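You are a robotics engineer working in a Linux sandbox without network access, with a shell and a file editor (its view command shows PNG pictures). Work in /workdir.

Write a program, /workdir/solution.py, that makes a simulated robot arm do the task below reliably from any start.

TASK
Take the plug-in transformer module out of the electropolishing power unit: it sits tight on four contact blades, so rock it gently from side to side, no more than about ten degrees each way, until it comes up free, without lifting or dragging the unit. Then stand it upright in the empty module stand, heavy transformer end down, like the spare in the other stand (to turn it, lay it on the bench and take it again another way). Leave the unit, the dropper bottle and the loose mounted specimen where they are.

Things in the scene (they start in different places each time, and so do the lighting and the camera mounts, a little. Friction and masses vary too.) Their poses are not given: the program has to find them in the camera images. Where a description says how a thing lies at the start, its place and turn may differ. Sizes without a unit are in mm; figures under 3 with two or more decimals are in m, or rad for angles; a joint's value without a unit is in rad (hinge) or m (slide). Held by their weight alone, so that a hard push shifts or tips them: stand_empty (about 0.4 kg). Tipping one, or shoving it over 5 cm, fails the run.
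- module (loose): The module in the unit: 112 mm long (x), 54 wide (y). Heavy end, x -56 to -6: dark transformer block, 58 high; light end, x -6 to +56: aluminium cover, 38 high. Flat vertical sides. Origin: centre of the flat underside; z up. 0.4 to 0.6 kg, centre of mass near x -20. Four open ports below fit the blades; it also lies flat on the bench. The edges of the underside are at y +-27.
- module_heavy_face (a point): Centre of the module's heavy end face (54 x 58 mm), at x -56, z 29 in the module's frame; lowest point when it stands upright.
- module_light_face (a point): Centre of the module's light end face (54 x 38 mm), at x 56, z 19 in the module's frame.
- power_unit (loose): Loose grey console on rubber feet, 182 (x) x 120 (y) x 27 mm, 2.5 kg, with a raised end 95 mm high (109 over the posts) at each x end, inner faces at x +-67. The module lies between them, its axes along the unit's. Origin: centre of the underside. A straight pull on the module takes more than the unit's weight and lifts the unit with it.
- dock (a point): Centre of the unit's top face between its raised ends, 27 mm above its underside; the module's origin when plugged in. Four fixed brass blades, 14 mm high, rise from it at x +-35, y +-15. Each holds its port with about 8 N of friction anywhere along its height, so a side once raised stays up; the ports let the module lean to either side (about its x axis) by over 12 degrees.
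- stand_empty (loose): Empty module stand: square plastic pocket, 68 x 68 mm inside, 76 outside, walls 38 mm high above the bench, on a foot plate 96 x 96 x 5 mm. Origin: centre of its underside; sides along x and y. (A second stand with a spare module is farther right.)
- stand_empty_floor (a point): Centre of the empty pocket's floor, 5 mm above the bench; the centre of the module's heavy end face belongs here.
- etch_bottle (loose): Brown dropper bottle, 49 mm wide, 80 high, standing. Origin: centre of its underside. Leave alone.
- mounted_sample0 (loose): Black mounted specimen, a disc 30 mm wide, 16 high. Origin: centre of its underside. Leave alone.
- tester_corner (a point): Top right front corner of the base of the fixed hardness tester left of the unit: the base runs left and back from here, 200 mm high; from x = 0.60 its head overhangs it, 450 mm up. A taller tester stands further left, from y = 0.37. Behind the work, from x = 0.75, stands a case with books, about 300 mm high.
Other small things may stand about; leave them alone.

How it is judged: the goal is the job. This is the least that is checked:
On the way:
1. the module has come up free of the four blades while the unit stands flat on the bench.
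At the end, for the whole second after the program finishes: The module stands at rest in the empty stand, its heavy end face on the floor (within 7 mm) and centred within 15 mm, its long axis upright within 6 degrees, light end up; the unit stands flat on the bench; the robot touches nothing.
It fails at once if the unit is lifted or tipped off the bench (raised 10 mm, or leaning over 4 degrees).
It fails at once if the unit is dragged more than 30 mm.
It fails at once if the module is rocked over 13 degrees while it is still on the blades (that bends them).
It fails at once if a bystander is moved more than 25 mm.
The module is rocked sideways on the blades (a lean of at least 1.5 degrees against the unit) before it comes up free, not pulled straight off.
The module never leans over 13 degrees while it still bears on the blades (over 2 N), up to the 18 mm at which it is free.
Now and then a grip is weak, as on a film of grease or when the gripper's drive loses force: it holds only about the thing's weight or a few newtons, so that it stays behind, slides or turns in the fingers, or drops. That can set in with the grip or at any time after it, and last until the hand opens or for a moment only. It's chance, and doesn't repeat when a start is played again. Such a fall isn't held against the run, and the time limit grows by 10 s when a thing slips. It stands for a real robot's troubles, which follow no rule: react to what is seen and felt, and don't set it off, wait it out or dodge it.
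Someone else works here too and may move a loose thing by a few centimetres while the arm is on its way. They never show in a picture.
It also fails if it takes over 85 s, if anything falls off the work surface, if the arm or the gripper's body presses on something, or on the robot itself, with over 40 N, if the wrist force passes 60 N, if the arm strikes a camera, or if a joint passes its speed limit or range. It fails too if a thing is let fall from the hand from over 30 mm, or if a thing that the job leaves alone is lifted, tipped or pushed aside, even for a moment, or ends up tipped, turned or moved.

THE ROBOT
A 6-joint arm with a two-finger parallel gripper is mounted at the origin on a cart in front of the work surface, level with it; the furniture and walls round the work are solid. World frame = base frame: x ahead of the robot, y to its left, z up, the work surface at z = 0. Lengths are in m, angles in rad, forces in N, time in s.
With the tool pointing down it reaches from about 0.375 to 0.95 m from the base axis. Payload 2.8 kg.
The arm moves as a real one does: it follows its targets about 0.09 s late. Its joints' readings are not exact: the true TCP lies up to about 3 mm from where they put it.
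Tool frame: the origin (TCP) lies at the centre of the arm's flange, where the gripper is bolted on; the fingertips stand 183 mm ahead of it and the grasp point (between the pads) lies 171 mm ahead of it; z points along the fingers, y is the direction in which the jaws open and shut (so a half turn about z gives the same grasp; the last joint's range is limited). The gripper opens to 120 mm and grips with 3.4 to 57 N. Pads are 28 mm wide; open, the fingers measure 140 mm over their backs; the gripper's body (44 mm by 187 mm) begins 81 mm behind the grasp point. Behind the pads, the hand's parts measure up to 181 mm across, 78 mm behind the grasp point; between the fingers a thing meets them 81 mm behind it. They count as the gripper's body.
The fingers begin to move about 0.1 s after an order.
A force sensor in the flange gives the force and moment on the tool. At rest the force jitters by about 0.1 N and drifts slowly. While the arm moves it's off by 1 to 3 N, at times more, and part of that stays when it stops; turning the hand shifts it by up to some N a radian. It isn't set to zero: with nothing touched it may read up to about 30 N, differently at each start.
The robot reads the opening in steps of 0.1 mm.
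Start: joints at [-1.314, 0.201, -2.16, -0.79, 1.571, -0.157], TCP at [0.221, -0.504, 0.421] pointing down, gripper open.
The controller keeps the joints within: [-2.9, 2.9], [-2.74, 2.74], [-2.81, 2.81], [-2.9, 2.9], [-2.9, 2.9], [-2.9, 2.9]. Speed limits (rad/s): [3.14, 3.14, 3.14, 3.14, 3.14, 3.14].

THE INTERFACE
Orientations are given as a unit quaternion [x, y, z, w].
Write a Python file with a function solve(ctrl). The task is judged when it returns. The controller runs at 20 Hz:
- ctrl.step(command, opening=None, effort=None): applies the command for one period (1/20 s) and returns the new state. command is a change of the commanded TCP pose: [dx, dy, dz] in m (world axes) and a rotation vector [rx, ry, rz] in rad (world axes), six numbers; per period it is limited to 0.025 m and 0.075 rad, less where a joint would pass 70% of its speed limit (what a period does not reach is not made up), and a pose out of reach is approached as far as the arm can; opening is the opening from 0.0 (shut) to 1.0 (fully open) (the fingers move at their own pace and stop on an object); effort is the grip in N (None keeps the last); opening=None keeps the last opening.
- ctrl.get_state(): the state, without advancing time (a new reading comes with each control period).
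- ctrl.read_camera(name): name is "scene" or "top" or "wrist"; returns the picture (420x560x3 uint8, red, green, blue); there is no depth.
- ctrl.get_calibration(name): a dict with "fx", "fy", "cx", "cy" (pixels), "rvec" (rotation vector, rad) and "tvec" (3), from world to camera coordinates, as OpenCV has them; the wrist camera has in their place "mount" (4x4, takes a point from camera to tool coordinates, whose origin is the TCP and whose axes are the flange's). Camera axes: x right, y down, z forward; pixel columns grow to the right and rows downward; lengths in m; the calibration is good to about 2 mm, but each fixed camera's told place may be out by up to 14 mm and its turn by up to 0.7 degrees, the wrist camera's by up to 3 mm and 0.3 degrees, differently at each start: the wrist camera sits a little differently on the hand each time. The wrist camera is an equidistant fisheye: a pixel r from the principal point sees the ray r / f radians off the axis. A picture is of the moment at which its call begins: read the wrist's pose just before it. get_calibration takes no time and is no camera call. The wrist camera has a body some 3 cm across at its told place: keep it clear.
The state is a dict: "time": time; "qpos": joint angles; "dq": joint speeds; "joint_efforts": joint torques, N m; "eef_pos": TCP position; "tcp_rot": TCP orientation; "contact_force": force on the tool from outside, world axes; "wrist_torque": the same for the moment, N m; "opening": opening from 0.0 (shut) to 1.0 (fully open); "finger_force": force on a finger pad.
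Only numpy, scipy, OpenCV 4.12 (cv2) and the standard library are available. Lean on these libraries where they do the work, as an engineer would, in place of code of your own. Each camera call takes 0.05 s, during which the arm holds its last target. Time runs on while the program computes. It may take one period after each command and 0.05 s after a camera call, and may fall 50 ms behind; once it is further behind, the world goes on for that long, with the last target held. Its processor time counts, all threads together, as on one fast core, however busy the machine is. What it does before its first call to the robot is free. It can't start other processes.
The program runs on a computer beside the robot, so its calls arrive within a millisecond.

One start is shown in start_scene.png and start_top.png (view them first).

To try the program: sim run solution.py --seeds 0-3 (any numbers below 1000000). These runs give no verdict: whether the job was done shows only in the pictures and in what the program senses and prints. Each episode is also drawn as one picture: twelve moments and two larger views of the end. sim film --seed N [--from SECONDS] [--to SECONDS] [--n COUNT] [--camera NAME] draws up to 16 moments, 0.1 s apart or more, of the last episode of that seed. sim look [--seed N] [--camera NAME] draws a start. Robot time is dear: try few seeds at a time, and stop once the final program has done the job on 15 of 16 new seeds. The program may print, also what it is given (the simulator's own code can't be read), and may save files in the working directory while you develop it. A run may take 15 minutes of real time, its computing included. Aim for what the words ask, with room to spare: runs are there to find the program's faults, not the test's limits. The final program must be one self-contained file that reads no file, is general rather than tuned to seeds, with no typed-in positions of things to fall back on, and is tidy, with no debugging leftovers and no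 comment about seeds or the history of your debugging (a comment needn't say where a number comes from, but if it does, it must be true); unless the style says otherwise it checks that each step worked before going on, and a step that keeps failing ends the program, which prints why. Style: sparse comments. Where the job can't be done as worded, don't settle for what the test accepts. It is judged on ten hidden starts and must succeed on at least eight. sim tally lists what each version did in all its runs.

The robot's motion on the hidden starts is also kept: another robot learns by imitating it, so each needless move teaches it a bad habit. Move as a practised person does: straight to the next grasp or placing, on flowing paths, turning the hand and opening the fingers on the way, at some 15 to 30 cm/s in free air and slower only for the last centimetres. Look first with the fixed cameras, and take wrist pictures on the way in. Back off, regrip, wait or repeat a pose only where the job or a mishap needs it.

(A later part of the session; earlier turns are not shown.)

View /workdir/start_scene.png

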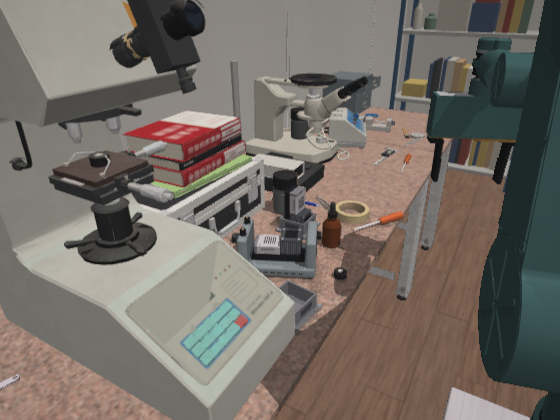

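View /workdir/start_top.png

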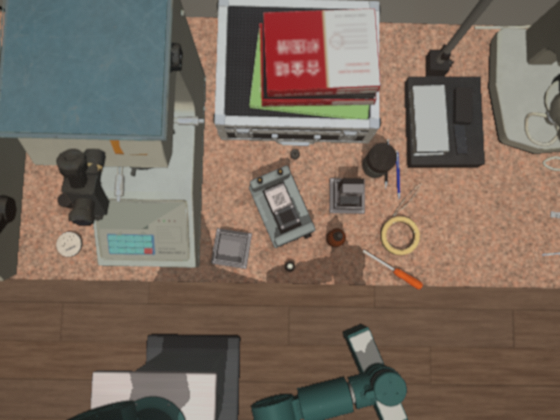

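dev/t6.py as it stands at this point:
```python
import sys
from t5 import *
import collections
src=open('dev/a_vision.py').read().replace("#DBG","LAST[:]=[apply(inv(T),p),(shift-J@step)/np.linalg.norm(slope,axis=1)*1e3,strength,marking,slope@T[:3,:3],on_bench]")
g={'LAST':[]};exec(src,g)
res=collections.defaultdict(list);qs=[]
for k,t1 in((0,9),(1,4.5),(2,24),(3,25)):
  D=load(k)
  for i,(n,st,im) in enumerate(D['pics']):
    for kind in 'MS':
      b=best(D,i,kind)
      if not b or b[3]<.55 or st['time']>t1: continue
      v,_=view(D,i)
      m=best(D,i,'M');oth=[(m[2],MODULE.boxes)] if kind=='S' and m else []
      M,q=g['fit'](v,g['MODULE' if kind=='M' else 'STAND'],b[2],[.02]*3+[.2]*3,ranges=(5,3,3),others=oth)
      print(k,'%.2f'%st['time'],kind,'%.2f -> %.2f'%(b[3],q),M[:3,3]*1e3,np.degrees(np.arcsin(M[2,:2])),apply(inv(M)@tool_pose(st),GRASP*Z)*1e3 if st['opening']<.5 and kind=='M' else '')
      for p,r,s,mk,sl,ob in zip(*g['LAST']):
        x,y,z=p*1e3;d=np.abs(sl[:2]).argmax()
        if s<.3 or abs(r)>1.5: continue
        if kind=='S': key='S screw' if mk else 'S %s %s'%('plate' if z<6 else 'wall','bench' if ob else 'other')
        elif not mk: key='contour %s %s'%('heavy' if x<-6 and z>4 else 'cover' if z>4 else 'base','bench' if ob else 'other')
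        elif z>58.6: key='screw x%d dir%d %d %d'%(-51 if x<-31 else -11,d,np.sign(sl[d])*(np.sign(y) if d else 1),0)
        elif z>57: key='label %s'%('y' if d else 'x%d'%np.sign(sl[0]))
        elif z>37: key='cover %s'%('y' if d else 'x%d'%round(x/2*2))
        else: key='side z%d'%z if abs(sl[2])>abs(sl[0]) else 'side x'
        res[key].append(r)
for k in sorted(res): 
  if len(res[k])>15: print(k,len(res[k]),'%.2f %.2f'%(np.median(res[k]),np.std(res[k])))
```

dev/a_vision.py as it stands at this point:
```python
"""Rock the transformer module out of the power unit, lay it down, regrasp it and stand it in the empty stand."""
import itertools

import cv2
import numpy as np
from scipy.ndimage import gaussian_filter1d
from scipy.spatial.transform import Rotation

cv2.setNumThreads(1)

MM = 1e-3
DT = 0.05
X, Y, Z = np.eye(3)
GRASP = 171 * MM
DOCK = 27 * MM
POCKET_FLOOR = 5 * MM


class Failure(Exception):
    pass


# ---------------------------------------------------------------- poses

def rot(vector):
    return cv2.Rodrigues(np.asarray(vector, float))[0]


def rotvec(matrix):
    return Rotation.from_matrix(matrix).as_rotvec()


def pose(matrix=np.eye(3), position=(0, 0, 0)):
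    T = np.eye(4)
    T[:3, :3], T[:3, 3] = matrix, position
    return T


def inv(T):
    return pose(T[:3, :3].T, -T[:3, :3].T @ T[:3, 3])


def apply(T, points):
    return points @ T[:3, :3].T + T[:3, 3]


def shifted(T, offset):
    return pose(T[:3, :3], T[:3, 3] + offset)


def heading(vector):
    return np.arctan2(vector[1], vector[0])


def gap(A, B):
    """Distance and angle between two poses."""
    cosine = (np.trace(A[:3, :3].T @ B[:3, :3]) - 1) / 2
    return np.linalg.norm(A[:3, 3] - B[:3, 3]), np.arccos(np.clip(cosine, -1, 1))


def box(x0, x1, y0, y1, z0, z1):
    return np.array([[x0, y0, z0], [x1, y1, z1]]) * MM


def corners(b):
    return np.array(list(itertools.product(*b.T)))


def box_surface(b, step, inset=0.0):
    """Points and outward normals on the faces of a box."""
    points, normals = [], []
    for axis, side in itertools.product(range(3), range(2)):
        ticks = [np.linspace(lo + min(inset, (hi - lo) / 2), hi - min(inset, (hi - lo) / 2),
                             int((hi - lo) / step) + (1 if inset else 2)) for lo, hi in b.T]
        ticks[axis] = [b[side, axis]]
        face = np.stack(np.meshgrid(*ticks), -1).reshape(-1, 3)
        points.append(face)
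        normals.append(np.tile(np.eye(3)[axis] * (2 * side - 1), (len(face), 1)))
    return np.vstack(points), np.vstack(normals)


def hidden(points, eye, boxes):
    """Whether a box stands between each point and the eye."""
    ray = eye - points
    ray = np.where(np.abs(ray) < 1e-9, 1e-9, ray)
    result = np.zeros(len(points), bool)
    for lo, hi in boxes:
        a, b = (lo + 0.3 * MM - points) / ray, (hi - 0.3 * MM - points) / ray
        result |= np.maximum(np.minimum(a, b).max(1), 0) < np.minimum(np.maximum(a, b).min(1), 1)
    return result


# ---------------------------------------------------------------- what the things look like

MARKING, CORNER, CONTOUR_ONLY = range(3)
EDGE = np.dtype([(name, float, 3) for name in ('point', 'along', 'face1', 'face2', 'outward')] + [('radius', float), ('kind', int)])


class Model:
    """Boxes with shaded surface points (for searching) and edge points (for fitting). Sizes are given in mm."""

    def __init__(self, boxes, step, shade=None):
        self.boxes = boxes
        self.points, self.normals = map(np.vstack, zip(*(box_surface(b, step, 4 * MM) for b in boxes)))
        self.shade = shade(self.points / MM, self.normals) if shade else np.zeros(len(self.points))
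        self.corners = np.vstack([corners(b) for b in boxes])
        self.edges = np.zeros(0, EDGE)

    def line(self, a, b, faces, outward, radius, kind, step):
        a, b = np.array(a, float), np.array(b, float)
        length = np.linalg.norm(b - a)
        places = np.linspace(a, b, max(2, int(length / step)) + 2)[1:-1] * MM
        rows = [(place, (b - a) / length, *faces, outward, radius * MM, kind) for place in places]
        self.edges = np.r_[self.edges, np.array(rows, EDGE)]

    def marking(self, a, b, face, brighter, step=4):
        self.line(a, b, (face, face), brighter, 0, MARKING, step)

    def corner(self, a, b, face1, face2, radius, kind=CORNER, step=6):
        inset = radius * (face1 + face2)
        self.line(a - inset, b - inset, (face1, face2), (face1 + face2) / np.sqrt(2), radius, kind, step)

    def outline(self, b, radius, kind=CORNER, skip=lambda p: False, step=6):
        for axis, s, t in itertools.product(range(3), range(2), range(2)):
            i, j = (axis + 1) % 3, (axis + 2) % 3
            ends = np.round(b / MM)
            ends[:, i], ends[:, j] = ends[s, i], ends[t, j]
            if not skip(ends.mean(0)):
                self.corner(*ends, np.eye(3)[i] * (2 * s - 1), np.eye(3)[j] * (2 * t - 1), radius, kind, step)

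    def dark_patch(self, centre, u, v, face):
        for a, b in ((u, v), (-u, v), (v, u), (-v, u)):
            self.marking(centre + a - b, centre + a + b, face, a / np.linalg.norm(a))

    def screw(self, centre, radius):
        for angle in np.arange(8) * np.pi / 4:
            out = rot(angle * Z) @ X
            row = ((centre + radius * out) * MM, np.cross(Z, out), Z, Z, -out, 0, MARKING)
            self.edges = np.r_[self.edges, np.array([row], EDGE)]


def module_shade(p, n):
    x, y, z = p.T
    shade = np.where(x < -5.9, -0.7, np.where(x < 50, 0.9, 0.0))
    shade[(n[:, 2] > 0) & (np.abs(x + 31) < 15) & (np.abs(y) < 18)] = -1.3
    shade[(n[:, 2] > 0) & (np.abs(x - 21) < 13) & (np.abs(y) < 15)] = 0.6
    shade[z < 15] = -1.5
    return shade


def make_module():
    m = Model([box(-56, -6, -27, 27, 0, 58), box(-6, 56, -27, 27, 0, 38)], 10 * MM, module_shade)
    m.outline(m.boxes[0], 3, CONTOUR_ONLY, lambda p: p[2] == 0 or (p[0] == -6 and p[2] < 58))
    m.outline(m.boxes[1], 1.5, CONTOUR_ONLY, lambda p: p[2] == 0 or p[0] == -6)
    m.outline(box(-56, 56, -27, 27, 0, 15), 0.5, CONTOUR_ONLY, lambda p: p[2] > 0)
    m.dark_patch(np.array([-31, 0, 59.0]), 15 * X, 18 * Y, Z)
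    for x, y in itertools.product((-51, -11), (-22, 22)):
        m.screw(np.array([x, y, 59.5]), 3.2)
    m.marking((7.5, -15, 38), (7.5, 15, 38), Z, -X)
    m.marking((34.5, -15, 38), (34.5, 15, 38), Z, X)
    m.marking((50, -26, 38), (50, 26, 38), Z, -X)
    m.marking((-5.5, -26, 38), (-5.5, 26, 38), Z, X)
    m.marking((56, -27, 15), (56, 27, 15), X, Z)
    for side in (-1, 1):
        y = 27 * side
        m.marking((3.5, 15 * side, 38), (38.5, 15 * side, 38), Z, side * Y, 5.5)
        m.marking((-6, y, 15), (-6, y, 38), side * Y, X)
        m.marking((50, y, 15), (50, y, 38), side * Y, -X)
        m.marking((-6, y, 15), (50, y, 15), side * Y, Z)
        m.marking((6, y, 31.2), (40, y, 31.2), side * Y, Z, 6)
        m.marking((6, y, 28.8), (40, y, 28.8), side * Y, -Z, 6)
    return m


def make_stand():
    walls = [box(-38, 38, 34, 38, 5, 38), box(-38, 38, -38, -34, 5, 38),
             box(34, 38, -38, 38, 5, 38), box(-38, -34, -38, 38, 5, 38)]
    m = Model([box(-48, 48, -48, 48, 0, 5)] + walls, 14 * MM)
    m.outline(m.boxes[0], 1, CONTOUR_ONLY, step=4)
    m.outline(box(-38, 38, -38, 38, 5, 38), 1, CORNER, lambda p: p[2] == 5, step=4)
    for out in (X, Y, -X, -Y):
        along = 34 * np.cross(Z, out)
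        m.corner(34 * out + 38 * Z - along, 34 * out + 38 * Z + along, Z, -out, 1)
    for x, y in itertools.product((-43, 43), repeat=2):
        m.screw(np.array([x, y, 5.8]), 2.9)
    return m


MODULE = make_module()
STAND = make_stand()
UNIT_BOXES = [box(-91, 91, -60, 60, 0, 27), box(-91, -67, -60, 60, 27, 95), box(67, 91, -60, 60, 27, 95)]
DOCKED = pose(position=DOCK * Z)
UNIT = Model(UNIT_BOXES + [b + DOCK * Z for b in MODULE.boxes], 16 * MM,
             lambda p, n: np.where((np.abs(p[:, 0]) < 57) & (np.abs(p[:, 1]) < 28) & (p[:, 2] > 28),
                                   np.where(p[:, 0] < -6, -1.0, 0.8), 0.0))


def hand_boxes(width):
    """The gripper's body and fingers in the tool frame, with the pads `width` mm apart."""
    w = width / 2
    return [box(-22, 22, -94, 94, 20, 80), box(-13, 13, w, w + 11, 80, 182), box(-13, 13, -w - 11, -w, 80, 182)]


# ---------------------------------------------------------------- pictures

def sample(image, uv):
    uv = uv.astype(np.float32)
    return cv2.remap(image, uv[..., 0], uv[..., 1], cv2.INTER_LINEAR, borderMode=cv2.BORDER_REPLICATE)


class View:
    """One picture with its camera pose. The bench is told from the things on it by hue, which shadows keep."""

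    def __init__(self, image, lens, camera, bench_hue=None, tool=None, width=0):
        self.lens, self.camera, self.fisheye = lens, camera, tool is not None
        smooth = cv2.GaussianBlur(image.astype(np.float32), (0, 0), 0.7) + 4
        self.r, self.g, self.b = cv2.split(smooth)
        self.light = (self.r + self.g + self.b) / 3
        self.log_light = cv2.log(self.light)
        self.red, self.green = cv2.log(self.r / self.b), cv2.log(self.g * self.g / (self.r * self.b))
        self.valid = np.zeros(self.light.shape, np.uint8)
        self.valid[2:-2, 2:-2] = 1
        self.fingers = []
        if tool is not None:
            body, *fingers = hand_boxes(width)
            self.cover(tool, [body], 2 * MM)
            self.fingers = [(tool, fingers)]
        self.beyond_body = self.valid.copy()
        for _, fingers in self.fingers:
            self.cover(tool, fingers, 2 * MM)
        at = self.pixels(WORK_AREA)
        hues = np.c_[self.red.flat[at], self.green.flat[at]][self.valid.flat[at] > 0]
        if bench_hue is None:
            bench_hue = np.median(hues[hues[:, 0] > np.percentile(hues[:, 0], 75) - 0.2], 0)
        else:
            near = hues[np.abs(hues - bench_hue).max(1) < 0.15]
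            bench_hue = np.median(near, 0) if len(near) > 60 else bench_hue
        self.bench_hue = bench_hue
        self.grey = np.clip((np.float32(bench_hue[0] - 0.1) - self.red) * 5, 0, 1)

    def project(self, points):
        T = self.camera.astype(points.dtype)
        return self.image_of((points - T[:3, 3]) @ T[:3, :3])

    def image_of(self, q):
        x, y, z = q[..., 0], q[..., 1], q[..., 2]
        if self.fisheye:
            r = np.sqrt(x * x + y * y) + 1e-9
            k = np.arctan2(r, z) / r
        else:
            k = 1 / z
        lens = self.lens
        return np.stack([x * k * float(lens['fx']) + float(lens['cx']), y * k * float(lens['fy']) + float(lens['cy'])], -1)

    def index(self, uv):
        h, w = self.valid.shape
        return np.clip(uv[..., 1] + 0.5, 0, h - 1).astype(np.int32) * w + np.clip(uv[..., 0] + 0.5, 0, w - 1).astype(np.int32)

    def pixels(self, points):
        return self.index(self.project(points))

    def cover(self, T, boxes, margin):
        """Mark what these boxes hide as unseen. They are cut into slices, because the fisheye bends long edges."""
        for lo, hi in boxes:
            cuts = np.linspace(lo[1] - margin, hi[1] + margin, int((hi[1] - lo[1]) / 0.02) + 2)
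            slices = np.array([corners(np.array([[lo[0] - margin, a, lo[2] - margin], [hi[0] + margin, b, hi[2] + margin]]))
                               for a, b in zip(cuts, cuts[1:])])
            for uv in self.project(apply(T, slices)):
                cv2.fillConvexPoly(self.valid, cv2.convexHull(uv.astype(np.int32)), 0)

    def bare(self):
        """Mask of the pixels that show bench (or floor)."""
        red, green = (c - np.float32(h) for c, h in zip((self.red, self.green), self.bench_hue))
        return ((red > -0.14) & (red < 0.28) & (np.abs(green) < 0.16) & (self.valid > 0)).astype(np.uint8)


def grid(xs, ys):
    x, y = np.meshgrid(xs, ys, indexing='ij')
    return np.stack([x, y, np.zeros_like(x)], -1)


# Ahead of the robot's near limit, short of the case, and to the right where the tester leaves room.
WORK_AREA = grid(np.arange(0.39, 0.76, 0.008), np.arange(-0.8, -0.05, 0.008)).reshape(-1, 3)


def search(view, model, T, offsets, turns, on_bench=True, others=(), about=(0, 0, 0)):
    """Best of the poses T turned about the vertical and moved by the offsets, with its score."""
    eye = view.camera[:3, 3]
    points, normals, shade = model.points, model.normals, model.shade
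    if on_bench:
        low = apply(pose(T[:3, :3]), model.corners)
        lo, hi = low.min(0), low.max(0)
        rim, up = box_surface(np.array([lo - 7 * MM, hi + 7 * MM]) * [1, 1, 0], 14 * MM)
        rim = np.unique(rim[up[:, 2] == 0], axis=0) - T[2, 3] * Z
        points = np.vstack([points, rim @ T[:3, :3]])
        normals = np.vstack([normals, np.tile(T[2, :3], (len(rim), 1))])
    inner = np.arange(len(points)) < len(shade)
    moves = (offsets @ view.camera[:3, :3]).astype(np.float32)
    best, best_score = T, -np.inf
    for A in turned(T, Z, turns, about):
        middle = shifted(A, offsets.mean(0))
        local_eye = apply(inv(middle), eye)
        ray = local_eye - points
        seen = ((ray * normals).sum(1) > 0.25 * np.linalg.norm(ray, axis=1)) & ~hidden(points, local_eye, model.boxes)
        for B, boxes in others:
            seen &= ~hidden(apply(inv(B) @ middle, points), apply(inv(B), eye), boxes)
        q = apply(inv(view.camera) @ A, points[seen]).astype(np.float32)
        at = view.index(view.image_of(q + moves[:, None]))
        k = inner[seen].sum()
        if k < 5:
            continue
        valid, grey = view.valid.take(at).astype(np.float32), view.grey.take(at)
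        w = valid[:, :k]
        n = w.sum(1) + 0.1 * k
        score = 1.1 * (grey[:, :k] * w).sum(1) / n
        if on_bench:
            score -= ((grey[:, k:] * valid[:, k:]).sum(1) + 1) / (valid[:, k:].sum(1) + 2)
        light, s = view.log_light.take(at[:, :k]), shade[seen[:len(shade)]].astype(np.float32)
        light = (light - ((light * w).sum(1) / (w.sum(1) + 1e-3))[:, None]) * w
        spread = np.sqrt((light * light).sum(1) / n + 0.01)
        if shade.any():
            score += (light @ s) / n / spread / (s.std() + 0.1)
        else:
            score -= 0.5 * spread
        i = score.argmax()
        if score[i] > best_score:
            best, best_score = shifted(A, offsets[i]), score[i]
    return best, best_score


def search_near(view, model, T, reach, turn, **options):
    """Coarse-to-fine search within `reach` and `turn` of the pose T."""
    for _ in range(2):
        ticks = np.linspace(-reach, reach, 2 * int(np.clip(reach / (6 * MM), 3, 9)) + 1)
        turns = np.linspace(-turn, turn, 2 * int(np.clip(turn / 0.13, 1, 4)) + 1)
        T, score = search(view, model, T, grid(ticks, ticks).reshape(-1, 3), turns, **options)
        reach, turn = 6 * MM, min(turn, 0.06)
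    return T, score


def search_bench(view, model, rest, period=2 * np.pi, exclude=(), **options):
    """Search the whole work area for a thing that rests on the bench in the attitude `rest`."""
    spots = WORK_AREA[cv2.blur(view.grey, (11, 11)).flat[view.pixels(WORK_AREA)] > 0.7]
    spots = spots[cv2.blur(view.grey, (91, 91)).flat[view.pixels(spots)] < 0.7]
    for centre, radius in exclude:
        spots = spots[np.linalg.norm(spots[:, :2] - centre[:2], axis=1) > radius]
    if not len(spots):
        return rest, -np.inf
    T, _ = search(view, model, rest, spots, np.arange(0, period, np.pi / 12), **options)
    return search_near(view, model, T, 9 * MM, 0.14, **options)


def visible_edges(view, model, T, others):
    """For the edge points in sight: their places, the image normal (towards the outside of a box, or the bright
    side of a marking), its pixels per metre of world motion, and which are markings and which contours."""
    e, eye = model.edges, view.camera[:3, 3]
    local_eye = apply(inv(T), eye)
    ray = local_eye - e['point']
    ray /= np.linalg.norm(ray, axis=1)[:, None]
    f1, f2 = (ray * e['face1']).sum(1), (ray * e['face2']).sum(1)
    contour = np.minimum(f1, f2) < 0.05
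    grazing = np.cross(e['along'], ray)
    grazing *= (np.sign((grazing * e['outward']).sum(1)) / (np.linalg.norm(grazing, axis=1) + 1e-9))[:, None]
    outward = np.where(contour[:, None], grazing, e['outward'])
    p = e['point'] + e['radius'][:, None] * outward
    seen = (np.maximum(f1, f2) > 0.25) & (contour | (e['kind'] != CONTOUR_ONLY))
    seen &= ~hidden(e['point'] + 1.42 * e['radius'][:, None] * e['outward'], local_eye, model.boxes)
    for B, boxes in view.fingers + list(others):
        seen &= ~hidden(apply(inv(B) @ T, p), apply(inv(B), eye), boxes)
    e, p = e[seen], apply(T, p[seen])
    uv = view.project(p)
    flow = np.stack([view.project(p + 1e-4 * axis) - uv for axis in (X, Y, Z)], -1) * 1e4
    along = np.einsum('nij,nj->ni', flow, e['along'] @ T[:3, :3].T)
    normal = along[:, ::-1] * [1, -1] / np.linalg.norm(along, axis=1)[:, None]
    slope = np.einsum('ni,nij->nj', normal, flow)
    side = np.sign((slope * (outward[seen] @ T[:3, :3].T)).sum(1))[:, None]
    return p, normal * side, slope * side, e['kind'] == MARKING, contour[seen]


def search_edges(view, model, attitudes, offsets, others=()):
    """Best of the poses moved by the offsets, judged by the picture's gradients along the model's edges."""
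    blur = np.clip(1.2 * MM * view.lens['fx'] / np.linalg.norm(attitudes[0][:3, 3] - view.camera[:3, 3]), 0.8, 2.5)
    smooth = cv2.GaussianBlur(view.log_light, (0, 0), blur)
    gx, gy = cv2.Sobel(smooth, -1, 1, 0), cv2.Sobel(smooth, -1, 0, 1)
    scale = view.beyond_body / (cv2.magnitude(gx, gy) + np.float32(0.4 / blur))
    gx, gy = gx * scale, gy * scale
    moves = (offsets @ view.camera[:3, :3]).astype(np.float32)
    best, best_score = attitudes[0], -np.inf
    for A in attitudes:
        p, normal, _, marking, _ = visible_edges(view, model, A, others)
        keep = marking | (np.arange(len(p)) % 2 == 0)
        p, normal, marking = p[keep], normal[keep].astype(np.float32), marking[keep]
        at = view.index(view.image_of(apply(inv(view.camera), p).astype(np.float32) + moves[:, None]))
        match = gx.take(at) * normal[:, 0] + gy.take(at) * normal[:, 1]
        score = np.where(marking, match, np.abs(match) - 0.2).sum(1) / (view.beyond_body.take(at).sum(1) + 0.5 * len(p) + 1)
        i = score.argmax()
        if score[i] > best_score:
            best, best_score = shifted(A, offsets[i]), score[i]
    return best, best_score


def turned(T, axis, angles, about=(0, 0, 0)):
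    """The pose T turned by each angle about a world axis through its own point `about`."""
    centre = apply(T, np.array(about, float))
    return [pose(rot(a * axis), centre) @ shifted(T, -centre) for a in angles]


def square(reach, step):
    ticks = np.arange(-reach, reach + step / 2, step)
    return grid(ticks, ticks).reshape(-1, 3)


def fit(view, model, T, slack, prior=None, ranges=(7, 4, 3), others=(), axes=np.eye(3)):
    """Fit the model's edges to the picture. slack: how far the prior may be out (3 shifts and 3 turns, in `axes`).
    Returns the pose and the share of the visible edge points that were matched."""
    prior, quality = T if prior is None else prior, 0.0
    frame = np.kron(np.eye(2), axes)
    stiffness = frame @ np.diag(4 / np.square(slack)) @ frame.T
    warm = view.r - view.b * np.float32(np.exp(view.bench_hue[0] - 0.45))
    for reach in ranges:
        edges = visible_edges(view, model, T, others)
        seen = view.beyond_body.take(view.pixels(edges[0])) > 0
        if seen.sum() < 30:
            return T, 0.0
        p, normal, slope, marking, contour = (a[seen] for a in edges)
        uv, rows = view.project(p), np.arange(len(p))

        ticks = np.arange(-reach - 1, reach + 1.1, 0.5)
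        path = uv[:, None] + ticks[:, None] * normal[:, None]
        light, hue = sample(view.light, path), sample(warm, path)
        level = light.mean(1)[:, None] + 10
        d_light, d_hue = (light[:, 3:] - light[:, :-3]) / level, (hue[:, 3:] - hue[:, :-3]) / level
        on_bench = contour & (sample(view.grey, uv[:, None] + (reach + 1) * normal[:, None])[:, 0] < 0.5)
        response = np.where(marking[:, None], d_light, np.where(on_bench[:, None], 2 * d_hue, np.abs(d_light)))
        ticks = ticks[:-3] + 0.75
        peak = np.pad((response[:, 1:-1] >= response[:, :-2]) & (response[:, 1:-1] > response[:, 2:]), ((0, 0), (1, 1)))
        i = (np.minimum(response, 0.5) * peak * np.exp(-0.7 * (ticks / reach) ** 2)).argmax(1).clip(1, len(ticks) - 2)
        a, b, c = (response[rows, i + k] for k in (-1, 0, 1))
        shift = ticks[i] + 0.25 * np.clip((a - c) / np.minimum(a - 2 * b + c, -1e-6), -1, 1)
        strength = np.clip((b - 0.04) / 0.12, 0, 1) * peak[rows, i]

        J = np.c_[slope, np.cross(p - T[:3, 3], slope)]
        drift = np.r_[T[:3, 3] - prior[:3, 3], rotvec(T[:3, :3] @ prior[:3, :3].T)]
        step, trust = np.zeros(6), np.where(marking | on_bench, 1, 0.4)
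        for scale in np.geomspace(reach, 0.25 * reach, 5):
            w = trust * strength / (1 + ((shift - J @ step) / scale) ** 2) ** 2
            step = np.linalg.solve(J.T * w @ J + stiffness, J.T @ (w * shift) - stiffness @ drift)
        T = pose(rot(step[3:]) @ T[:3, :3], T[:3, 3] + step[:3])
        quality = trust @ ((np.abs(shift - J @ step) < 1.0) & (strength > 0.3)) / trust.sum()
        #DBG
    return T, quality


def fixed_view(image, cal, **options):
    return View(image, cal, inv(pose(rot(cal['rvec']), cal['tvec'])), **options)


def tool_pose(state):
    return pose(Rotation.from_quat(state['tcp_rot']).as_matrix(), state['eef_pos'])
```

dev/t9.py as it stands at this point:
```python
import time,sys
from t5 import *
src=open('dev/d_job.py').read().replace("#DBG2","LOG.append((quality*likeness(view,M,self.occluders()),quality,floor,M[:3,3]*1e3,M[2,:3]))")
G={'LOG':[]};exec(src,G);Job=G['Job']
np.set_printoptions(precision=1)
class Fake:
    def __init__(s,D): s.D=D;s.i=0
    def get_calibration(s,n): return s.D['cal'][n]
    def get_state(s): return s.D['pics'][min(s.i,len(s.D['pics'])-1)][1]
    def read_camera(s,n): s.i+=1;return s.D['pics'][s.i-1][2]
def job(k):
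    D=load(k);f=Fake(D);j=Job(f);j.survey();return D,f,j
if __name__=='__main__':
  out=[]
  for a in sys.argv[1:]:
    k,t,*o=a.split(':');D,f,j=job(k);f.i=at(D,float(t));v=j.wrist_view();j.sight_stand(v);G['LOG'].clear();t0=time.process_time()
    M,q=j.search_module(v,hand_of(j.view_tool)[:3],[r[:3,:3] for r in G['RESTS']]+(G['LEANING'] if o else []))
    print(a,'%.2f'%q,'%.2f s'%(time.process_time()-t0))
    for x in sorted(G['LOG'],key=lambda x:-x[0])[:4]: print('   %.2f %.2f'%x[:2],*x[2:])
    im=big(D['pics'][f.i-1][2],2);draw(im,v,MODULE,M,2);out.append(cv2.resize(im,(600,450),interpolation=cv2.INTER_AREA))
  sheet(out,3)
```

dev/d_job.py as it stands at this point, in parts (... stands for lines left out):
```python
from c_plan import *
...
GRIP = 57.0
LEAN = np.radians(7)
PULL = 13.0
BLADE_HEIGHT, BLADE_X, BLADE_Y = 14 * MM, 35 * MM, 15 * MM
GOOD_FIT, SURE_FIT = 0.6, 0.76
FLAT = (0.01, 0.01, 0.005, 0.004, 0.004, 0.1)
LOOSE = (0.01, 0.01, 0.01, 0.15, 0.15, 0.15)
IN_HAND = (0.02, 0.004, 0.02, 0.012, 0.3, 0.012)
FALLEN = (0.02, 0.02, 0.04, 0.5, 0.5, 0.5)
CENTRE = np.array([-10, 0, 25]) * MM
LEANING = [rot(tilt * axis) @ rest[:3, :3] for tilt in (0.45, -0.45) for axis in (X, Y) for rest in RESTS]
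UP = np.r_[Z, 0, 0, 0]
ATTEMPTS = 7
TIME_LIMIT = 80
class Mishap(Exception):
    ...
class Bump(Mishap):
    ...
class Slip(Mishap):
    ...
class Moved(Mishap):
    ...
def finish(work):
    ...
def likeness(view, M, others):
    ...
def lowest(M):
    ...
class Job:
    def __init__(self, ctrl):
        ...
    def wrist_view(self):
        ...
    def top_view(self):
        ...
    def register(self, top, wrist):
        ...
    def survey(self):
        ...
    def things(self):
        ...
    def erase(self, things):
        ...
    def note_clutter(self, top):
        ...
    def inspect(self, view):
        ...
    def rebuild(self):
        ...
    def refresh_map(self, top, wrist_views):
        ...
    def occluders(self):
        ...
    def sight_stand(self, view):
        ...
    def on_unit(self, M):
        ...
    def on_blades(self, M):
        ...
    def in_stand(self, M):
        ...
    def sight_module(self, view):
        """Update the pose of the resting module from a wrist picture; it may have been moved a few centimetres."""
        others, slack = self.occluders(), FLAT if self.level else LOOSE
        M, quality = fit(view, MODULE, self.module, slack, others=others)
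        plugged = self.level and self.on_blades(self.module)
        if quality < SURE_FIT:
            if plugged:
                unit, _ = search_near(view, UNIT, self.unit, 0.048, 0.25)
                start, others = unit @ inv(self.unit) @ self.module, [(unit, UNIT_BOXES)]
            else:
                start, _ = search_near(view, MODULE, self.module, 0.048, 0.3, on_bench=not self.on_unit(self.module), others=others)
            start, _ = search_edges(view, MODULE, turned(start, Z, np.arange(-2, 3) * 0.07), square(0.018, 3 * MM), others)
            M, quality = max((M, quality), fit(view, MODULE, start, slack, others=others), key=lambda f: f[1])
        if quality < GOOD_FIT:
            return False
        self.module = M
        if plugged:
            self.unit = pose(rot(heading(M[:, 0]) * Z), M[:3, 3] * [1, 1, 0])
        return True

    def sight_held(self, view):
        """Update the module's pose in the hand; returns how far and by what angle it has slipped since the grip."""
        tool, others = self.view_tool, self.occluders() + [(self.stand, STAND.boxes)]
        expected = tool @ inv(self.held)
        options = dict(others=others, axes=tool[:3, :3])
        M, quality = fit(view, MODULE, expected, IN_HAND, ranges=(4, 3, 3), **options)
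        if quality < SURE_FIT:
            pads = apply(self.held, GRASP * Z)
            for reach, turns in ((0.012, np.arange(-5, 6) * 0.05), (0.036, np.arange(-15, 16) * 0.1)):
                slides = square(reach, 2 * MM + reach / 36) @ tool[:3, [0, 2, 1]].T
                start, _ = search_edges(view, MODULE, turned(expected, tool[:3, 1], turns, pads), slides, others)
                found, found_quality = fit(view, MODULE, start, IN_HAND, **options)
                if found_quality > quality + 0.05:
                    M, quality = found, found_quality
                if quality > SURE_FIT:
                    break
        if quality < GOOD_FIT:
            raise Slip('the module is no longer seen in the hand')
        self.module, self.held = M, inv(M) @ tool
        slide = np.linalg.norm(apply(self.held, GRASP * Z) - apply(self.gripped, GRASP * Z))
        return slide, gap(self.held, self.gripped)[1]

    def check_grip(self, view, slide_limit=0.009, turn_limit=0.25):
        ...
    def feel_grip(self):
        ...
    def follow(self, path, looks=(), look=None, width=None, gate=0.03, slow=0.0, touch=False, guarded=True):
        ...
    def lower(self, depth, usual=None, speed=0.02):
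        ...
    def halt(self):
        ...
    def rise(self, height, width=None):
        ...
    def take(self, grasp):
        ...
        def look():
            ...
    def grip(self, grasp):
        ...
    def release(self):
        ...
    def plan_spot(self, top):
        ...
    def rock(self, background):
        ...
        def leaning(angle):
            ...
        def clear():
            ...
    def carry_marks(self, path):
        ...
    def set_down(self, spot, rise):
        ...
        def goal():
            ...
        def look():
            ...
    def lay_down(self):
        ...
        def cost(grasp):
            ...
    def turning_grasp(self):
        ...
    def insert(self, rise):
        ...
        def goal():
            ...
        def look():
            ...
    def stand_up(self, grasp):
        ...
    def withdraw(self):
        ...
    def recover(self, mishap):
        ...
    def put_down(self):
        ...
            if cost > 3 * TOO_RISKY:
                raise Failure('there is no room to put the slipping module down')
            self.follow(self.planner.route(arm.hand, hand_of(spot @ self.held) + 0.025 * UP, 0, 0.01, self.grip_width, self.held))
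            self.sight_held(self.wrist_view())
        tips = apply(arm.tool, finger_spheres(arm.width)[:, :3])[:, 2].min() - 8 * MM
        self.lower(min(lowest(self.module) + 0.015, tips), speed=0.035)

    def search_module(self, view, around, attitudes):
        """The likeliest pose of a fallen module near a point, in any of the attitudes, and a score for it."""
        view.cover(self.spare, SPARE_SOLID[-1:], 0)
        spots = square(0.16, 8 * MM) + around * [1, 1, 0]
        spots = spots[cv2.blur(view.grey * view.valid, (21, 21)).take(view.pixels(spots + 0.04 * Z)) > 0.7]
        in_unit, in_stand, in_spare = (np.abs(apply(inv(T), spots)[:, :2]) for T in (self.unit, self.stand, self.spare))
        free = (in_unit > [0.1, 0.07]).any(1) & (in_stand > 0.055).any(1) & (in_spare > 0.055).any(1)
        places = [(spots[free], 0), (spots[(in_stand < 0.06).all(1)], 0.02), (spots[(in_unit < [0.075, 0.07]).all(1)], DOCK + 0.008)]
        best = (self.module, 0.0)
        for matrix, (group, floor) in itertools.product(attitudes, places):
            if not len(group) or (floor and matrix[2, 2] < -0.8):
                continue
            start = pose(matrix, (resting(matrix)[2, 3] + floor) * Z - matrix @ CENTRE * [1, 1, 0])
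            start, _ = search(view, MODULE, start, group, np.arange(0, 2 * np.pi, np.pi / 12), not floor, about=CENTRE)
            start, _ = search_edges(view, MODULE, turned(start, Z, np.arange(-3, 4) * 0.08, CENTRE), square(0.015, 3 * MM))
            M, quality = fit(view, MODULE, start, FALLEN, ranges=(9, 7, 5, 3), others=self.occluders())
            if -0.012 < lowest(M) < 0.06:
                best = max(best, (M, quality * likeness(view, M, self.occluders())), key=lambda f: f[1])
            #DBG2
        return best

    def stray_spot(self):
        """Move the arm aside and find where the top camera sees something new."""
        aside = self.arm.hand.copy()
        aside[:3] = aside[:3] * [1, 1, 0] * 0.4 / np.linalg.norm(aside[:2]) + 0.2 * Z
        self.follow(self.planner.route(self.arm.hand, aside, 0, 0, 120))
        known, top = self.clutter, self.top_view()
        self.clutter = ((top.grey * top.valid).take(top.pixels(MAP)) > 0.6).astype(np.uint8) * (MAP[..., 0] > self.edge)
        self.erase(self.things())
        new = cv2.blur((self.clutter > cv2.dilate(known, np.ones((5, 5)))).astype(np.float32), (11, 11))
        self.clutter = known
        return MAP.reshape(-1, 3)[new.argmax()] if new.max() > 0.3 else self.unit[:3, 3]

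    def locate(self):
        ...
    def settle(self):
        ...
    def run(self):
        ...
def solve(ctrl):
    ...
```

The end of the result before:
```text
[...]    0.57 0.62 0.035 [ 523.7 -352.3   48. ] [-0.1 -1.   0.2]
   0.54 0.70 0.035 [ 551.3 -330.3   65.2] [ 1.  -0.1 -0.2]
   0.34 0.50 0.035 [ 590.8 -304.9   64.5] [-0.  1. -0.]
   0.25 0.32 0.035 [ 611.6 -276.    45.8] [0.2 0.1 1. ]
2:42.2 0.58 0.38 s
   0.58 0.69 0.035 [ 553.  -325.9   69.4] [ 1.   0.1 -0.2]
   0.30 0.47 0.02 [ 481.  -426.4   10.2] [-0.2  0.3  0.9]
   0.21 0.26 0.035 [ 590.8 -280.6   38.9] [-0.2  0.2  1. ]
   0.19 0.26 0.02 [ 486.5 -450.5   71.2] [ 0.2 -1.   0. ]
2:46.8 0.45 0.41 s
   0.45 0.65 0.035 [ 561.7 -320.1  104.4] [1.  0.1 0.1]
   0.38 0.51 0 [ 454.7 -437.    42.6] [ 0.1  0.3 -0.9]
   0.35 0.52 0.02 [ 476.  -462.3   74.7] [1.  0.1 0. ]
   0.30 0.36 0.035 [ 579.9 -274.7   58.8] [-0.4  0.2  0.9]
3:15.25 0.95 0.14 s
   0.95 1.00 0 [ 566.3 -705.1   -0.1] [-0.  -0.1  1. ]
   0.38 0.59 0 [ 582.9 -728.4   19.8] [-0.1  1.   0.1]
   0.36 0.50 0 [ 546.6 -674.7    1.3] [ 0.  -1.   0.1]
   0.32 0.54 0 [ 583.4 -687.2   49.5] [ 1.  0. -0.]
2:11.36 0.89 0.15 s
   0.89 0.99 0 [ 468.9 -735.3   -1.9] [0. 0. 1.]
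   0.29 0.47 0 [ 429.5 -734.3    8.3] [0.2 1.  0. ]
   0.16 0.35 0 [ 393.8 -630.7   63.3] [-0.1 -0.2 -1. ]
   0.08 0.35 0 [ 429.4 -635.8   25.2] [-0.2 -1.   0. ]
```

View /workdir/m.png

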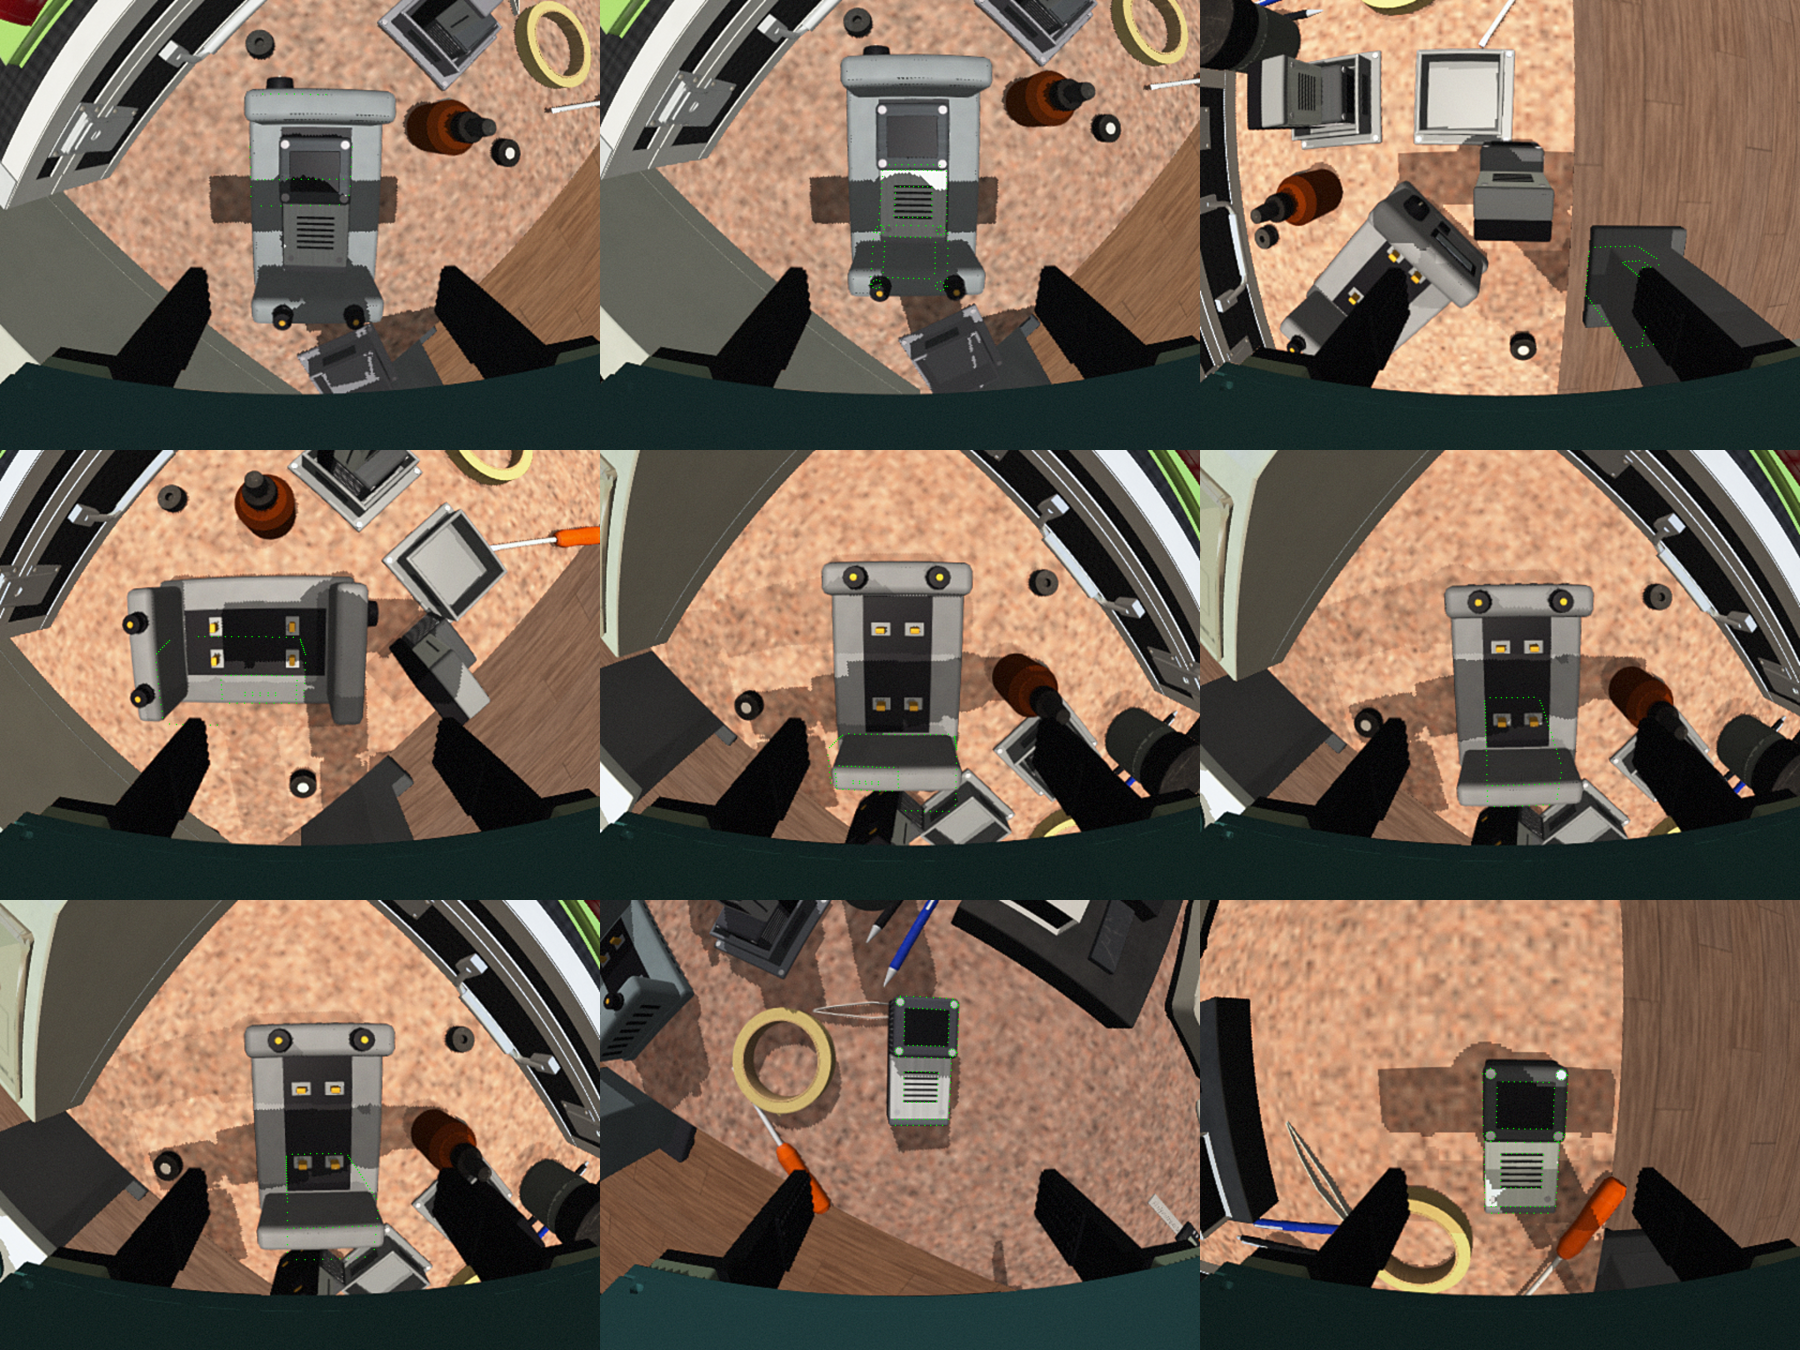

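```bash
cd /workdir; python3 - <<'E'
s=open('dev/a_vision.py').read()
a=s.index("def search_edges");b=s.index("def turned")
s=s[:a]+'''def rank_edges(view, model, attitudes, offsets, others=(), coarseness=1.2 * MM):
    """For each pose, its best place among the offsets, judged by the picture's gradients along the model's edges.
    Returns (score, pose) pairs, best first."""
    blur = np.clip(coarseness * view.lens['fx'] / np.linalg.norm(attitudes[0][:3, 3] - view.camera[:3, 3]), 0.8, 2.5)
    smooth = cv2.GaussianBlur(view.log_light, (0, 0), blur)
    gx, gy = cv2.Sobel(smooth, -1, 1, 0), cv2.Sobel(smooth, -1, 0, 1)
    scale = view.beyond_body / (cv2.magnitude(gx, gy) + np.float32(0.4 / blur))
    gx, gy = gx * scale, gy * scale
    moves = (offsets @ view.camera[:3, :3]).astype(np.float32)
    ranking = []
    for A in attitudes:
        p, normal, _, marking, _ = visible_edges(view, model, A, others)
        keep = marking | (np.arange(len(p)) % 2 == 0)
        p, normal, marking = p[keep], normal[keep].astype(np.float32), marking[keep]
        at = view.index(view.image_of(apply(inv(view.camera), p).astype(np.float32) + moves[:, None]))
        match = gx.take(at) * normal[:, 0] + gy.take(at) * normal[:, 1]
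        seen = view.beyond_body.take(at)
        score = np.where(marking, match, np.abs(match) - np.float32(0.3) * seen).sum(1) / np.sqrt(seen.sum(1) + 30)
        ranking.append((score.max(), shifted(A, offsets[score.argmax()])))
    return sorted(ranking, key=lambda r: -r[0])


def search_edges(view, model, attitudes, offsets, others=()):
    return rank_edges(view, model, attitudes, offsets, others)[0][1]


'''+s[b:]
s=s.replace(", others=(), about=(0, 0, 0)):",", others=()):").replace("turned(T, Z, turns, about)","turned(T, Z, turns)")
open('dev/a_vision.py','w').write(s)
s=open('dev/d_job.py').read()
s=s.replace("start, _ = search_edges(","start = search_edges(")
a=s.index("    def search_module(");b=s.index("    def stray_spot")
s=s[:a]+'''    def possible(self, M):
        """Whether the module could lie like this: near the bench, and not inside something else."""
        for T, boxes in self.occluders() + [(self.stand, STAND.boxes)]:
            points = apply(inv(T) @ M, MODULE.points)
            if any(((points > lo + 7 * MM) & (points < hi - 7 * MM)).all(1).sum() > 2 for lo, hi in boxes):
                return False
        return -0.012 < lowest(M) < 0.06

    def search_module(self, view, around, attitudes):
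        """The likeliest pose of a fallen module near a point, in any of the attitudes, and a score for it."""
        spots = square(0.15, 5 * MM) + around * [1, 1, 0]
        grey = cv2.blur(view.grey * view.valid, (21, 21)).take(view.pixels(spots + 0.04 * Z))
        spots = spots[(grey > 0.7) & (spots[:, 0] > self.edge) & (self.planner.distance(spots + 0.14 * Z) > 0.015)]
        in_unit, in_stand, in_spare = (np.abs(apply(inv(T), spots)[:, :2]) for T in (self.unit, self.stand, self.spare))
        free = (in_unit > [0.1, 0.07]).any(1) & (in_stand > 0.055).any(1) & (in_spare > 0.055).any(1)
        places = [(spots[free], 0), (spots[(in_stand < 0.055).all(1)], 0.012), (spots[(in_unit < [0.045, 0.07]).all(1)], DOCK + 0.007)]
        best, others = (self.module, 0.0), self.occluders()
        for matrix, (group, floor) in itertools.product(attitudes, places):
            if not len(group) or (floor and matrix[2, 2] < -0.8):
                continue
            middle = group.mean(0)
            start = pose(matrix, middle + (resting(matrix)[2, 3] + floor) * Z - matrix @ CENTRE * [1, 1, 0])
            ranking = rank_edges(view, MODULE, turned(start, Z, np.arange(36) * np.pi / 18, CENTRE), group - middle, (), 2 * MM)
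            for start in [T for _, T in ranking if self.possible(T)][:3]:
                start = search_edges(view, MODULE, turned(start, Z, np.arange(-2, 3) * 0.06, CENTRE), square(6 * MM, 2 * MM), others)
                M, quality = fit(view, MODULE, start, FALLEN, ranges=(7, 5, 4, 3), others=others)
                if self.possible(M):
                    best = max(best, (M, quality * likeness(view, M, others)), key=lambda f: f[1])
                    #DBG2
            if best[1] > SURE_FIT:
                break
        return best

'''+s[b:]
open('dev/d_job.py','w').write(s)
E
OPENBLAS_NUM_THREADS=1 python3 dev/t9.py 1:5.52 1:9.71 2:28.5 2:33 2:37 2:42.2 2:46.8:L 3:15.25 2:11.36
```

View /workdir/m.png

```text
1:5.52 0.74 1.11 s
   0.74 0.88 0.034 [ 595.1 -283.8   27. ] [0.  0.1 1. ]
   0.74 0.87 0.034 [ 595.1 -283.8   27. ] [0.  0.1 1. ]
   0.44 0.44 0.012 [ 420.9 -168.8   90.6] [ 1.  -0.1 -0.2]
   0.42 0.42 0.012 [ 420.  -168.3   89.3] [ 1.  -0.1 -0.2]
1:9.71 0.62 1.31 s
   0.62 0.82 0.034 [ 598.1 -283.5   26.5] [0.  0.1 1. ]
   0.38 0.55 0.034 [ 575.9 -237.7  101.7] [ 1.  -0.  -0.2]
   0.38 0.55 0.034 [ 575.8 -237.8  101.7] [ 1.  -0.  -0.2]
   0.33 0.53 0.034 [ 575.5 -315.4   61.1] [-0.2  1.  -0.1]
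2:28.5 0.86 0.51 s
   0.86 0.91 0 [ 450.2 -381.6   57.4] [1. 0. 0.]
   0.84 0.91 0 [ 449.7 -381.6   57.4] [1. 0. 0.]
   0.16 0.26 0.012 [ 513.1 -495.8    6.7] [-0.1  0.1  1. ]
   0.16 0.30 0.012 [ 468.2 -486.    22.1] [0.  0.1 1. ]
2:33 0.95 0.68 s
   0.95 0.95 0 [ 447.  -385.3   54.9] [1.  0.  0.1]
   0.95 0.95 0 [ 447.  -385.3   54.9] [1.  0.  0.1]
   0.95 0.95 0 [ 447.1 -385.2   55. ] [1.  0.  0.1]
   0.18 0.35 0.012 [ 522.6 -456.4   15. ] [ 0.1 -0.1  1. ]
2:37 0.96 0.52 s
   0.96 0.97 0 [ 444.2 -388.9   53.7] [ 1.  -0.   0.1]
   0.96 0.97 0 [ 444.3 -388.8   53.9] [ 1.  -0.   0.1]
   0.26 0.51 0 [ 455.7 -449.8   67.8] [ 0.9 -0.2 -0.3]
   0.25 0.42 0 [ 427.8 -399.3   10.3] [ 0.1 -0.   1. ]
2:42.2 0.56 1.19 s
   0.56 0.65 0 [ 509.9 -452.    65.4] [ 1.  -0.2 -0. ]
   0.45 0.54 0 [ 520.9 -455.7   60.5] [ 1.  -0.1 -0. ]
   0.44 0.63 0.012 [ 493.9 -464.1   56.3] [-0.3 -0.9 -0.1]
   0.40 0.47 0 [ 521.1 -452.3   66.2] [ 1.  -0.2 -0.1]
2:46.8:L 0.60 6.26 s
   0.60 0.69 0.012 [ 491.2 -429.2   38.9] [0.  0.9 0.3]
   0.56 0.69 0.034 [ 576.8 -306.4  111.7] [ 0.9  0.1 -0.3]
   0.56 0.69 0.034 [ 576.7 -306.4  111.7] [ 0.9  0.1 -0.3]
   0.55 0.77 0 [ 503.5 -432.4   81.1] [ 0.8  0.1 -0.6]
3:15.25 0.95 0.11 s
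   0.95 1.00 0 [ 566.3 -705.    -0.1] [-0.  -0.1  1. ]
   0.95 1.00 0 [ 566.3 -705.    -0.1] [-0.  -0.1  1. ]
   0.29 0.63 0 [ 621.6 -674.5    0.7] [0.  0.1 1. ]
2:11.36 0.89 0.16 s
   0.89 0.99 0 [ 468.9 -735.3   -1.8] [0. 0. 1.]
   0.89 0.99 0 [ 468.9 -735.3   -1.8] [0. 0. 1.]
   0.88 0.98 0 [ 468.9 -735.3   -1.8] [0. 0. 1.]
```

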